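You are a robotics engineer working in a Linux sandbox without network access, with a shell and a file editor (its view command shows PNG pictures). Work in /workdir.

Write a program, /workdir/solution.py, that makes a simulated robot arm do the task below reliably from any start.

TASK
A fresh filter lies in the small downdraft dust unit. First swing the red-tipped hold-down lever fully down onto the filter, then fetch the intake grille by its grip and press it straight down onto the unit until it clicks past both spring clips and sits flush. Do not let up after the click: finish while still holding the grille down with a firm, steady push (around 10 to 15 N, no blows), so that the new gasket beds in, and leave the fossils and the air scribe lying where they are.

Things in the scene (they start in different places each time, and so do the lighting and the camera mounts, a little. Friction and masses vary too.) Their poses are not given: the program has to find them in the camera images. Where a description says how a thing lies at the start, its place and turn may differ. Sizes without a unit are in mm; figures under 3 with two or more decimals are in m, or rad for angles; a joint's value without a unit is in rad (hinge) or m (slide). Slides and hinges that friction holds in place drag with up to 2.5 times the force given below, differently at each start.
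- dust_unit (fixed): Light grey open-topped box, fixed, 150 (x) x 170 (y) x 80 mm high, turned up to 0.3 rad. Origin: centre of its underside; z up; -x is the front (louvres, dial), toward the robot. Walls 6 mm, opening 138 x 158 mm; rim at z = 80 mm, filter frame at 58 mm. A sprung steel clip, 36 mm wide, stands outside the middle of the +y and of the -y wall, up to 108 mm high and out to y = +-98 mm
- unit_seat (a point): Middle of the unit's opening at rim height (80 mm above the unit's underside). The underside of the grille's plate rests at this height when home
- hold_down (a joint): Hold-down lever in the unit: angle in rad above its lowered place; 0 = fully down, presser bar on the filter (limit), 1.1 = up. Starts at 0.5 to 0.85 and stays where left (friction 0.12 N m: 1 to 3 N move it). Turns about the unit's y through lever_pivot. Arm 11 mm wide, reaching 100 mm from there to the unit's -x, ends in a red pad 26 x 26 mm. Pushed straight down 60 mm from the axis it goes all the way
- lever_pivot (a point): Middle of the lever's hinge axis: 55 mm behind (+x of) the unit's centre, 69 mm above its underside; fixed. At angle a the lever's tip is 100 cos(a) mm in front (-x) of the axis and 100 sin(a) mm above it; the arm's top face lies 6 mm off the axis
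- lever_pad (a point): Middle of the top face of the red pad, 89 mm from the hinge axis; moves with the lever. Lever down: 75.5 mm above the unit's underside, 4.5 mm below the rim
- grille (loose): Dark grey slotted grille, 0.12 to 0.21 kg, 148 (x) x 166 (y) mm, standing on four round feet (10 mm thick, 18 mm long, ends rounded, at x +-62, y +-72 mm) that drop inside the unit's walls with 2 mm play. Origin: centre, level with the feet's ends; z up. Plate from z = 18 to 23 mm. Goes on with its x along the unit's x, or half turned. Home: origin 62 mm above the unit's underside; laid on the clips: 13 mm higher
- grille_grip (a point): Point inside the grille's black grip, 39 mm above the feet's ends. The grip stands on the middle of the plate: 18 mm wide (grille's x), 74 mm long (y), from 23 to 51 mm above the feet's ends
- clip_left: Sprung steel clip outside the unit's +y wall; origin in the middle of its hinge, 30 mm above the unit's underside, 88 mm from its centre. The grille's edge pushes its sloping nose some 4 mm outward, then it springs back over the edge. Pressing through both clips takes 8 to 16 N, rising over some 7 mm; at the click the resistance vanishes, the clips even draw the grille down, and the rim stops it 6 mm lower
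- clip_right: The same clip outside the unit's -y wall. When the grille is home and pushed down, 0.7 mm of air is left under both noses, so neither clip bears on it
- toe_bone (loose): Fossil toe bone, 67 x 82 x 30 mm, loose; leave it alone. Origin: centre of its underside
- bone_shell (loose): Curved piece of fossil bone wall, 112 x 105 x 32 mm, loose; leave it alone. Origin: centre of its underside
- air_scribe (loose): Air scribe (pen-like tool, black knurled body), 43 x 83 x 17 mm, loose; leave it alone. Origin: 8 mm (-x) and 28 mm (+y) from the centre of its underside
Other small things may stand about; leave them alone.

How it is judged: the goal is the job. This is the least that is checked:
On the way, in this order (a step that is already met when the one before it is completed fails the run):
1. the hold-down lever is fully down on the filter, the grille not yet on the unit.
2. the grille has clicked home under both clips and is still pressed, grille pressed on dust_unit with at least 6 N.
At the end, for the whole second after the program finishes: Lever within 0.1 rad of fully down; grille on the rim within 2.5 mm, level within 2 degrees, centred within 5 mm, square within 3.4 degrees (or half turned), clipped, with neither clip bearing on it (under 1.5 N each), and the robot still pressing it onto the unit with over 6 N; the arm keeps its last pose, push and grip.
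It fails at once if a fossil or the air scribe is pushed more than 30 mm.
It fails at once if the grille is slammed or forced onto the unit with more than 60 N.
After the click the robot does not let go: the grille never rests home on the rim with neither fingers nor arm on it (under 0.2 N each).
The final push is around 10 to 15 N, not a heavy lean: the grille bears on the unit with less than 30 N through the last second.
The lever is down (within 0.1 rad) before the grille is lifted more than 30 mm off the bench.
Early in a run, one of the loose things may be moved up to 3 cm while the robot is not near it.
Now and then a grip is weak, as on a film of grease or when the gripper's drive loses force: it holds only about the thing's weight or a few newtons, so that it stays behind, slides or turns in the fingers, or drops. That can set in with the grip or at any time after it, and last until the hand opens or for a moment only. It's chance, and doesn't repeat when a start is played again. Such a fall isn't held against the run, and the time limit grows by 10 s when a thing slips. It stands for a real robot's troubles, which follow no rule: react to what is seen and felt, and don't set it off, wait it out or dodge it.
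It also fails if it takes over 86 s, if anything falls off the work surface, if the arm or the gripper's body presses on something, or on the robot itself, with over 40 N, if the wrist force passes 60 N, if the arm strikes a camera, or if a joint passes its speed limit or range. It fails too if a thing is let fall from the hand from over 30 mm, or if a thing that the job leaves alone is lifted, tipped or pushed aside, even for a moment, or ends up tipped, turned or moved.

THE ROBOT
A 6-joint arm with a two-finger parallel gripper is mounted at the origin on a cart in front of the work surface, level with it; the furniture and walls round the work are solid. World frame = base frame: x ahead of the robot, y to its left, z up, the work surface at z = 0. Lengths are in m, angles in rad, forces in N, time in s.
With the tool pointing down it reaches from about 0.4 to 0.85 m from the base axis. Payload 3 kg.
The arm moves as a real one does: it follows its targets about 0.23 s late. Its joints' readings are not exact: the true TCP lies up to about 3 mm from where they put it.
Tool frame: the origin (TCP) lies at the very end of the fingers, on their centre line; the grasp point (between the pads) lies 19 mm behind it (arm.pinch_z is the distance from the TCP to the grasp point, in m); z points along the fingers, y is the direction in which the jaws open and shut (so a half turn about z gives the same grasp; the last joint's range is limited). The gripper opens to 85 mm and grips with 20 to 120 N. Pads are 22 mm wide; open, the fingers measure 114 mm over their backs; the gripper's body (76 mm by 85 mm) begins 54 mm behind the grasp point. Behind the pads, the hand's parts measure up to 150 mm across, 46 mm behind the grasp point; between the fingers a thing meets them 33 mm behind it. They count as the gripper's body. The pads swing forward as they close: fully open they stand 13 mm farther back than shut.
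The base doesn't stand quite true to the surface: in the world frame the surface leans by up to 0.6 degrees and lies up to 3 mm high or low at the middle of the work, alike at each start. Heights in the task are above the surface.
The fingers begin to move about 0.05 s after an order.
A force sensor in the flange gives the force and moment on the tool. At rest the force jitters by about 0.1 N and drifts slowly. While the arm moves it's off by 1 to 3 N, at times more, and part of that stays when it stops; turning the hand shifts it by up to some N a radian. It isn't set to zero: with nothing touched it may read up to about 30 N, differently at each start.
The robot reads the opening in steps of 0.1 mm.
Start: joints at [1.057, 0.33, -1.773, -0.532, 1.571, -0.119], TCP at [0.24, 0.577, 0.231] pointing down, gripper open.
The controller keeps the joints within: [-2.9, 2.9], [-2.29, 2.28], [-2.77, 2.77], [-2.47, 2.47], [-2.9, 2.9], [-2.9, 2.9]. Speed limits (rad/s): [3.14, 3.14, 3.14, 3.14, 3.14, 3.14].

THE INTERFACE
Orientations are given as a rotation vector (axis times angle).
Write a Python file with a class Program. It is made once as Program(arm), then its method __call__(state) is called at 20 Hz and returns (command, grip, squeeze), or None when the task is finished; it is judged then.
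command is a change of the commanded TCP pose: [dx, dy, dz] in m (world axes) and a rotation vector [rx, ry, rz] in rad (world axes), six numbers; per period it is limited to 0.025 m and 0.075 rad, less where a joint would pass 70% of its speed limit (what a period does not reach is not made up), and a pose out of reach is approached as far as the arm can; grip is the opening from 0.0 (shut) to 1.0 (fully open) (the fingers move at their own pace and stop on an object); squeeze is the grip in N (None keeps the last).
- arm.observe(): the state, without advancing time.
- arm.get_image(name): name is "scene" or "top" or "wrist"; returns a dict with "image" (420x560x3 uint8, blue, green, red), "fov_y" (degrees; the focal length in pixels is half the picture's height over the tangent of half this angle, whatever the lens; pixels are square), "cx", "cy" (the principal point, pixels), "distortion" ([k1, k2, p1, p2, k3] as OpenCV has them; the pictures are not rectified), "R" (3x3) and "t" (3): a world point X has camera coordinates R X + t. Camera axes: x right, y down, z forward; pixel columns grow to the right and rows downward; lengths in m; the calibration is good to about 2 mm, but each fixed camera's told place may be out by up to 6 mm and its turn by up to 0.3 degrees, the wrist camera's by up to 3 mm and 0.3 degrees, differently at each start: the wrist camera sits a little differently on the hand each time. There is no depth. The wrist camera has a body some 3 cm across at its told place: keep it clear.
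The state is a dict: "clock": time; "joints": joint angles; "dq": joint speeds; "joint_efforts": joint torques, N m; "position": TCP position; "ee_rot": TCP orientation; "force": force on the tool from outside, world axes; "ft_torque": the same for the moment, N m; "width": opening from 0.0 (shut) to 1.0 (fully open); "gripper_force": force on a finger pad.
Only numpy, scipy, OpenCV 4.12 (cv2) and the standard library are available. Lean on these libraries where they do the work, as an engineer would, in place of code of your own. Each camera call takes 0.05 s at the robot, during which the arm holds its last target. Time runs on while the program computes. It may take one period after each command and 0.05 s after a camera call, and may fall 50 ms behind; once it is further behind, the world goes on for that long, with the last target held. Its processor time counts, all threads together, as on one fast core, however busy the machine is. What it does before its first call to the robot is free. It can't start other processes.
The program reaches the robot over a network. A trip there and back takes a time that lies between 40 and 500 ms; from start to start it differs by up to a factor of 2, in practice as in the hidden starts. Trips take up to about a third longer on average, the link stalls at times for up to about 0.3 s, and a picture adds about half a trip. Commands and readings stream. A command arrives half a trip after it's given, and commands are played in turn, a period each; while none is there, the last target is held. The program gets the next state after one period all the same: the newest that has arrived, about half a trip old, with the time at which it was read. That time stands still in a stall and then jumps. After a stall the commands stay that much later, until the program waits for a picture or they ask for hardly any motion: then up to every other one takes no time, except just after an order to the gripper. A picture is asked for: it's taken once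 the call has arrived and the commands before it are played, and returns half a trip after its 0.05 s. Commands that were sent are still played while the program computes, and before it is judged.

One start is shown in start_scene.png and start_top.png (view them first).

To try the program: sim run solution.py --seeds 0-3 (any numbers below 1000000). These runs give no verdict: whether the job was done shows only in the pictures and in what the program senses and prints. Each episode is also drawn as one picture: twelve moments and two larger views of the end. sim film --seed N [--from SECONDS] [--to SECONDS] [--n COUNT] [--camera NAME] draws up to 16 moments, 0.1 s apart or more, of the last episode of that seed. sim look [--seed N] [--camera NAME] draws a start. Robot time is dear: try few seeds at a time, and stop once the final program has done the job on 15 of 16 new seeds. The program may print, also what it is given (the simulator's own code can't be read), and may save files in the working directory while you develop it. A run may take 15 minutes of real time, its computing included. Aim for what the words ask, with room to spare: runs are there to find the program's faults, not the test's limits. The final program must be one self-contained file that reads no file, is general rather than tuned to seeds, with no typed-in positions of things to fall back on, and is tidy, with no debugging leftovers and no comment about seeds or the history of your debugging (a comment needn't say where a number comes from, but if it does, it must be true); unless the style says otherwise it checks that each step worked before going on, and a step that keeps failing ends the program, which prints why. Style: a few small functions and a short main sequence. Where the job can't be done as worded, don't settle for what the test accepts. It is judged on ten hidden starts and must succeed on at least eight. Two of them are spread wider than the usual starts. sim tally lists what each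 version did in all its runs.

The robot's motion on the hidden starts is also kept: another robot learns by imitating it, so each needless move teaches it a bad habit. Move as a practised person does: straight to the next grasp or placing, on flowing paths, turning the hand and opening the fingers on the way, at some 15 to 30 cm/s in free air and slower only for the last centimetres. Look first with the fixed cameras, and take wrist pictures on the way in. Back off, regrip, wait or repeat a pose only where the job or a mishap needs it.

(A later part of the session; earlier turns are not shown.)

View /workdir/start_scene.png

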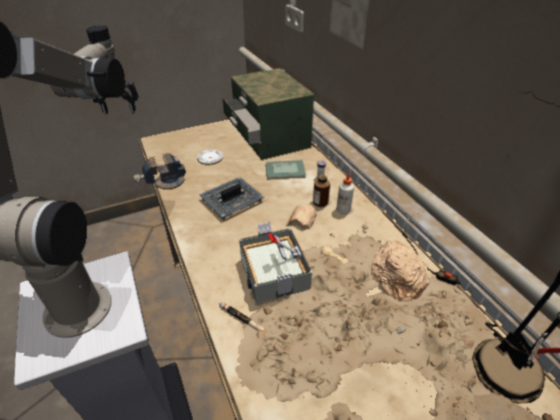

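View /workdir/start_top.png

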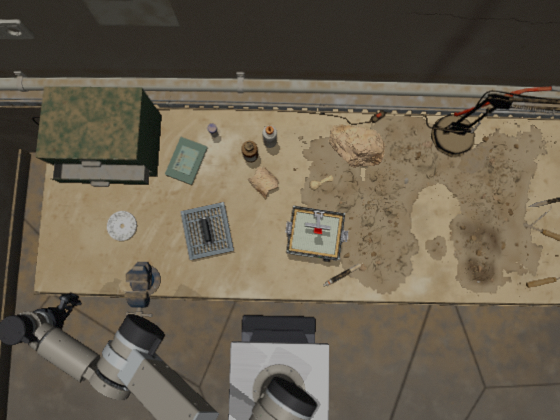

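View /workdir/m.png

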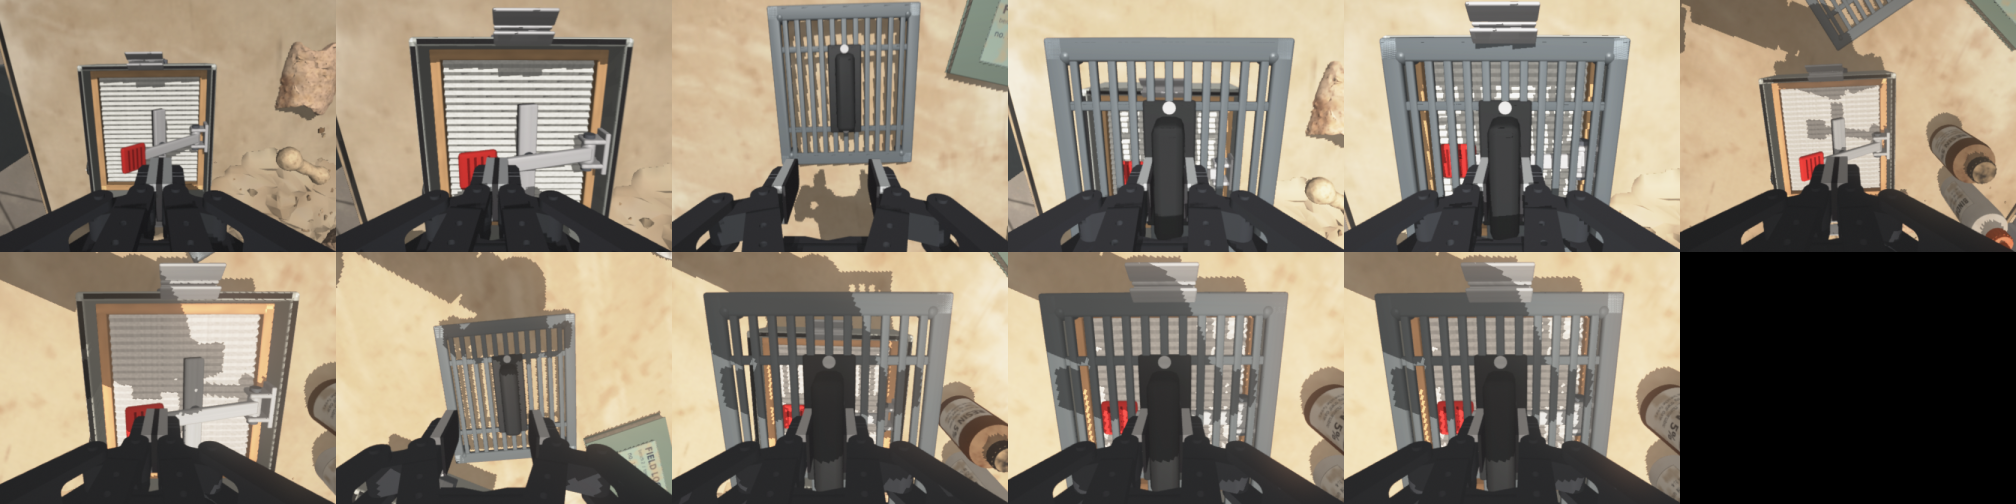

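```bash
cd /workdir; python3 an.py 1 p | head -60 | cut -c1-150;  python3 an.py 2 l | grep -A48 '^5.07'
```

View /workdir/pics/film_6_1.png

```text
== d/r_1799215419656495749.pkl unit [609.9  68.8  -2.0][ 0.0  0.0 23.9] off 0.2
  fit U [598.6  94.4  -2.1][ 0.   0.  24.1] 0.54
  fit U [609.9  68.8  -2. ][ 0.   0.  23.9] 0.62
  fit U [609.9  68.8  -2. ][ 0.   0.  23.9] 0.00
  fit G [552.7 279.9  -2.5][-0.3  0.7 54.5] 0.79
  fit G [552.6 280.   -2.5][ 0.   0.  54.6] 0.77
  fit G [602.1  95.7 122.1][-0.3  0.1 25.7] 0.62
  fit G [602.   95.7 122. ][ 0.   0.  25.7] 0.62
  fit G [610.8  67.9  60.2][-0.7  0.6 24.2] 0.62
  fit G [610.6  68.   60. ][ 0.   0.  24.1] 0.58
 lower_lever/glide@0.0 lower_lever@5.0 look_at_grille@8.3 grasp/glide@9.9 grasp/hold@11.2 grasp@11.3 carry@11.9 seat/glide@13.5 seat/press_through@14.
inhand [-1.6 -1.7 26.3][-179.9   -0.3   89.7]
14.31 seat/glide         cmd 29.40 pos [-1.1 11.1 53.9] F [ 0.4 -0.3  0.0] M(Ncm) [ 3.7 10.0  0.0] w 17.2 g 42
14.41 seat/glide         cmd 21.34 pos [-1.2 10.8 53.6] F [ 0.0  0.0 -0.3] M(Ncm) [ 0.2  0.1 -0.9] w 17.2 g 42
14.48 seat/press_through cmd 19.18 pos [-1.2 10.5 53.4] F [-0.2  0.2 -0.5] M(Ncm) [-4.2 -3.7  1.7] w 17.2 g 42
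14.59 seat/press_through cmd 17.78 pos [-1.1  9.6 52.2] F [1.0 0.5 0.2] M(Ncm) [-9.3 19.9 -2.2] w 17.2 g 42
14.70 seat/press_through cmd 16.38 pos [-0.5  6.4 47.6] F [ 0.8 -0.7  0.4] M(Ncm) [16.5 16.1 -0.3] w 17.2 g 42
14.79 seat/press_through cmd 14.98 pos [-0.3  3.2 39.8] F [ 0.8 -1.5  0.3] M(Ncm) [30.4 16.2 -1.2] w 17.2 g 42
14.89 seat/press_through cmd 13.58 pos [-0.3  1.3 30.9] F [ 0.2 -0.9 -0.2] M(Ncm) [17.7  5.9  3.1] w 17.2 g 42
14.99 seat/press_through cmd 12.18 pos [-0.3  0.4 24.8] F [ 0.5 -1.5  0.1] M(Ncm) [30.5 11.0 -1.3] w 17.2 g 42
15.11 seat/press_through cmd 10.78 pos [-0.2 -0.0 20.8] F [-0.4 -2.0  0.8] M(Ncm) [41.6 -6.5  0.4] w 17.2 g 42
15.18 seat/press_through cmd 9.38 pos [-0.2 -0.1 19.4] F [ 0.5 -1.0  0.0] M(Ncm) [22.8  9.8 -1.1] w 17.2 g 42
15.31 seat/press_through cmd 7.98 pos [ 0.0 -0.3 17.3] F [-0.2 -2.2  3.8] M(Ncm) [42.0  8.1  5.4] w 17.2 g 42
15.38 seat/press_through cmd 6.58 pos [ 0.2 -0.8 16.6] F [ 0.6 -4.4  2.7] M(Ncm) [49.1 11.9  3.3] w 17.2 g 42
15.50 seat/press_through cmd 5.18 pos [-0.1 -0.7 14.4] F [ 0.6 -5.8  3.6] M(Ncm) [57.8 16.9  4.6] w 17.2 g 42
15.62 seat/press_through cmd 3.78 pos [ 0.1 -0.8 13.0] F [-0.5 -8.2  5.1] M(Ncm) [58.1  0.6 13.2] w 17.2 g 42
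15.70 seat/press_through cmd 2.38 pos [ 0.2 -0.9 12.0] F [ -0.6 -10.2   5.9] M(Ncm) [64.1 -2.2 16.6] w 17.2 g 42
15.81 seat/press_through cmd 0.98 pos [ 0.4 -1.0 10.7] F [  0.2 -11.1   6.8] M(Ncm) [57.9 14.1 17.0] w 17.2 g 43
15.90 seat/press_through cmd 0.88 pos [ 0.5 -1.1  9.6] F [ -0.5 -12.2   7.5] M(Ncm) [65.6  2.8 18.6] w 17.2 g 43
16.01 seat/press_through cmd 0.88 pos [ 0.7 -1.2  8.3] F [ -1.1 -12.0  11.3] M(Ncm) [82.1 -0.4 18.0] w 17.2 g 43
16.12 seat/press_through cmd 0.88 pos [ 0.8 -1.1  6.9] F [ 1.4 -8.2  6.8] M(Ncm) [25.6  5.9  7.7] w 17.2 g 43
16.21 seat/press_through cmd 0.88 pos [-0.1 -0.7  4.5] F [ 1.3 -3.1 -2.0] M(Ncm) [-41.9   6.5   8.6] w 17.2 g 41
16.28 seat/press_through cmd 0.88 pos [-0.6 -0.5  2.7] F [ 1.2 -4.8 -2.8] M(Ncm) [-19.0  19.0  10.8] w 17.2 g 41
16.38 seat/bed_in        cmd 0.50 pos [-0.6 -0.5  1.9] F [-0.1 -7.5 -2.0] M(Ncm) [21.4  9.8 12.0] w 17.2 g 41
16.43 seat/bed_in        cmd 0.31 pos [-0.5 -0.6  1.6] F [-0.1 -8.0 -2.0] M(Ncm) [27.4  9.3 14.8] w 17.2 g 41
16.57 seat/bed_in        cmd 0.24 pos [-0.5 -0.6  1.3] F [-1.7 -9.1 -0.7] M(Ncm) [45.9  5.5 18.1] w 17.2 g 41
16.63 seat/bed_in        cmd 0.22 pos [-0.5 -0.6  1.3] F [-1.3 -8.9 -0.6] M(Ncm) [44.9 10.4 15.4] w 17.2 g 41
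16.79 seat/bed_in        cmd 0.24 pos [-0.4 -0.6  1.2] F [-2.2 -8.8  0.7] M(Ncm) [46.7  3.2 16.4] w 17.2 g 41
16.90 seat/bed_in        cmd 0.26 pos [-0.4 -0.6  1.1] F [-1.4 -7.9  1.0] M(Ncm) [41.9  8.1 13.6] w 17.2 g 42
17.00 seat/bed_in        cmd 0.21 pos [-0.3 -0.7  1.0] F [-1.3 -6.9  1.4] M(Ncm) [32.3  2.5 15.9] w 17.2 g 42
17.11 seat/bed_in        cmd 0.04 pos [-0.3 -0.7  0.9] F [-1.2 -6.5  2.0] M(Ncm) [31.3 -0.5 14.6] w 17.2 g 42
17.22 seat/bed_in        cmd -0.11 pos [-0.2 -0.7  0.9] F [-1.4 -6.1  2.3] M(Ncm) [29.5  6.2 14.7] w 17.2 g 42
17.31 seat/bed_in        cmd -0.21 pos [-0.2 -0.7  0.9] F [-1.3 -5.9  2.2] M(Ncm) [25.2  8.9 14.9] w 17.2 g 42
17.42 seat/bed_in        cmd -0.26 pos [-0.2 -0.7  0.9] F [-1.4 -5.7  2.3] M(Ncm) [22.3  5.2 15.1] w 17.2 g 42
17.48 seat/bed_in        cmd -0.28 pos [-0.2 -0.7  0.9] F [-1.4 -5.9  2.3] M(Ncm) [22.9  8.1 17.4] w 17.2 g 42
17.57 seat/bed_in        cmd -0.27 pos [-0.2 -0.7  0.9] F [-1.4 -6.1  2.5] M(Ncm) [29.4  4.9 15.3] w 17.2 g 42
17.66 seat/bed_in        cmd -0.32 pos [-0.2 -0.7  0.9] F [-1.5 -6.0  2.1] M(Ncm) [29.3  4.6 15.5] w 17.2 g 42
17.79 seat/bed_in        cmd -0.44 pos [-0.2 -0.7  0.9] F [-1.3 -6.0  2.2] M(Ncm) [27.7  7.9 16.2] w 17.2 g 42
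17.89 seat/bed_in        cmd -0.54 pos [-0.1 -0.7  0.7] F [-2.2 -5.3  3.7] M(Ncm) [32.2 16.5 17.4] w 17.2 g 42
17.95 seat/bed_in        cmd -0.60 pos [-0.1 -0.7  0.6] F [-2.6 -6.1  4.7] M(Ncm) [39.3 12.7 17.8] w 17.2 g 42
18.09 seat/bed_in        cmd -0.63 pos [-0.1 -0.8  0.6] F [-2.9 -6.6  5.3] M(Ncm) [51.9 13.5 18.4] w 17.2 g 42
18.21 seat/bed_in        cmd -0.65 pos [-0.1 -0.8  0.6] F [-3.3 -6.4  5.4] M(Ncm) [50.2  9.2 18.0] w 17.2 g 42
18.30 seat/bed_in        cmd -0.64 pos [-0.0 -0.8  0.5] F [-3.2 -6.7  6.0] M(Ncm) [57.3 15.5 19.2] w 17.2 g 42
18.38 seat/bed_in        cmd -0.66 pos [-0.0 -0.8  0.5] F [-3.7 -6.9  6.8] M(Ncm) [62.9 12.8 17.6] w 17.2 g 42
18.52 seat/bed_in        cmd -0.72 pos [ 0.0 -0.8  0.5] F [-4.0 -6.8  7.0] M(Ncm) [60.8 10.8 19.0] w 17.2 g 42
18.60 seat/bed_in        cmd -0.79 pos [ 0.0 -0.8  0.4] F [-4.4 -6.7  7.1] M(Ncm) [59.3 10.7 19.0] w 17.2 g 42
18.68 seat/bed_in        cmd -0.85 pos [ 0.0 -0.8  0.4] F [-4.4 -6.9  7.0] M(Ncm) [68.5 10.3 20.3] w 17.2 g 42
18.80 seat/bed_in        cmd -0.89 pos [ 0.0 -0.8  0.4] F [-4.4 -7.1  7.1] M(Ncm) [69.8 12.1 21.0] w 17.2 g 42
18.87 seat/bed_in        cmd -0.91 pos [ 0.0 -0.8  0.4] F [-4.2 -7.2  7.4] M(Ncm) [72.9 16.1 18.7] w 17.2 g 42
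19.00 seat/bed_in        cmd -0.91 pos [ 0.0 -0.8  0.4] F [-4.5 -7.3  7.6] M(Ncm) [75.1 15.1 19.6] w 17.2 g 43
5.07 lower_lever            [452.9   0.1  74.7] [455.1  -0.1  77.3] [2.4 0.1 2.3] -0.0 1
5.17 lower_lever            [452.9   0.1  74.5] [454.2   0.0  76.3] [ 2.9 -0.1  2.5] -0.0 1
5.26 lower_lever            [452.9   0.1  74.1] [453.7   0.1  75.9] [2.7 0.0 2.8] -0.0 1
5.37 lower_lever            [452.9   0.1  73.8] [453.4   0.2  75.6] [2.1 0.5 2.9] -0.0 1
5.46 lower_lever            [452.9   0.1  73.6] [453.2   0.2  75.4] [2.4 0.5 2.9] -0.0 1
5.58 lower_lever            [452.9   0.1  73.3] [453.1   0.2  75.1] [2.0 0.5 3.2] -0.0 1
5.67 lower_lever            [452.9   0.1  73.0] [453.0   0.2  74.8] [ 2.4 -0.1  3.2] -0.0 1
5.77 lower_lever            [452.9   0.1  72.7] [453.0   0.3  74.5] [ 2.1 -1.3  3.6] -0.0 1
5.88 lower_lever            [452.9   0.1  72.4] [453.0   0.3  74.2] [ 1.9 -1.0  3.6] -0.0 1
5.95 lower_lever            [452.9   0.1  72.2] [452.9   0.3  74.0] [ 1.6 -0.6  3.4] -0.0 1
6.07 lower_lever            [452.9   0.1  71.9] [452.9   0.3  73.7] [ 1.6 -0.6  3.4] -0.0 1
6.17 lower_lever            [452.9   0.1  71.6] [452.9   0.3  73.4] [ 1.6 -0.6  3.3] -0.0 1
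6.28 lower_lever            [452.9   0.1  71.3] [452.9   0.3  73.1] [ 1.8 -1.0  3.0] -0.0 1
6.37 lower_lever            [452.9   0.1  71.1] [452.9   0.3  72.9] [ 1.6 -1.1  3.0] -0.0 1
6.43 lower_lever            [452.9   0.1  70.9] [452.9   0.3  72.7] [ 1.3 -1.1  3.2] -0.0 1
6.56 lower_lever            [452.9   0.1  70.5] [452.9   0.3  72.3] [ 0.1 -1.0  3.1] -0.0 2
6.65 lower_lever            [452.9   0.1  70.3] [452.9   0.3  72.1] [-3.7 -0.3  8.4] -0.0 4
6.78 look_at_grille         [452.9   0.2  77.1] [453.0   0.3  72.0] [-7.9  0.4 14.9] -0.0 8
6.87 look_at_grille         [453.2   1.3  92.8] [453.0   0.3  71.9] [-11.1   0.7  20.3] -0.0 10
6.92 look_at_grille         [454.9   6.7 116.8] [453.1   0.3  71.8] [-13.5   1.4  23.8] -0.0 12
7.08 look_at_grille         [460.3  23.8 137.4] [453.1   0.3  71.9] [-15.1   1.4  22.3] -0.0 12
7.17 look_at_grille         [468.5  50.1 140.0] [451.7   0.5  74.3] [-0.1  0.4 -0.7] 0.0 0
7.27 look_at_grille         [476.9  76.8 138.9] [449.2   1.0  83.1] [-1.2  0.6 -0.8] 7.1 0
7.33 look_at_grille         [485.2 103.5 137.5] [450.0   1.5  92.4] [-1.5  0.4 -1.4] 15.7 0
7.46 look_at_grille         [493.5 130.1 136.0] [455.6  13.9 115.4] [-1.0 -0.6  0.0] 35.6 0
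7.57 look_at_grille         [501.9 156.8 134.4] [462.6  34.2 126.1] [-0.9  0.6  0.5] 44.9 0
7.66 look_at_grille         [510.2 183.5 132.7] [470.0  55.1 132.0] [ 0.6 -0.4  0.0] 45.0 0
7.78 look_at_grille         [518.5 210.1 131.0] [480.2  84.2 135.1] [-1.1  1.8 -1.2] 45.0 0
7.86 look_at_grille         [526.6 236.0 129.3] [487.2 105.7 135.0] [-1.8 -0.7  0.0] 45.0 0
7.97 look_at_grille         [533.4 257.8 127.9] [496.5 134.0 133.8] [ 0.0 -0.4 -0.4] 45.0 0
8.04 look_at_grille         [538.8 275.0 126.8] [502.9 153.8 132.8] [-0.6  1.5  0.1] 45.0 0
8.17 look_at_grille         [542.7 287.6 125.9] [513.7 186.8 130.8] [-0.0 -0.6 -0.6] 45.0 0
8.24 look_at_grille         [545.2 295.4 125.4] [519.9 206.1 129.6] [-0.6  1.1 -0.8] 45.0 0
8.35 grasp/glide            [546.2 297.6 123.1] [528.1 231.8 127.8] [-0.6  1.2  0.1] 45.0 0
8.81 grasp/glide            [548.6 299.9 112.5] [545.1 291.2 125.0] [ 0.2 -0.5  0.2] 45.0 0
8.90 grasp/glide            [552.4 303.6  93.1] [545.5 294.1 125.3] [ 0.3  0.7 -0.7] 45.0 0
9.00 grasp/glide            [555.4 306.6  69.5] [545.7 295.9 125.2] [-0.5  0.4  0.1] 45.0 0
9.10 grasp/glide            [555.5 306.6  50.1] [545.2 296.9 120.9] [-0.6  0.6  0.7] 45.0 0
9.21 grasp/glide            [555.5 306.6  35.6] [547.6 299.5 111.1] [-0.1  0.5 -0.0] 45.0 0
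9.30 grasp/glide            [555.5 306.6  26.0] [550.5 302.3  96.8] [-0.4  0.6  0.3] 45.0 0
9.40 grasp/glide            [555.5 306.6  22.6] [552.7 304.5  77.8] [-0.3  1.3  0.3] 45.0 0
9.49 grasp/hold             [555.5 306.6  22.6] [553.7 305.5  61.2] [-0.3  0.2 -0.4] 45.0 0
9.58 grasp                  [555.5 306.6  22.6] [554.1 306.0  46.8] [ 0.5  1.1 -1.0] 45.0 0
9.62 grasp                  [555.5 306.6  22.6] [554.1 306.1  42.2] [-0.9  0.7 -0.3] 45.0 0
9.80 grasp                  [555.5 306.6  22.6] [554.7 306.5  27.4] [-0.8  0.5 -0.5] 45.0 0
9.91 grasp                  [555.5 306.6  22.6] [555.1 306.7  24.7] [-0.5 -0.1 -1.1] 39.1 0
9.96 grasp                  [555.5 306.6  22.6] [555.2 306.8  24.1] [-0.7  0.3 -0.8] 31.8 0
10.11 carry                  [555.5 306.6  24.8] [555.5 306.9  23.6] [-1.4  0.2  2.8] 17.2 43
10.20 carry                  [555.5 306.6  36.1] [555.6 306.9  23.5] [-2.1 -0.2  5.3] 17.2 43
```

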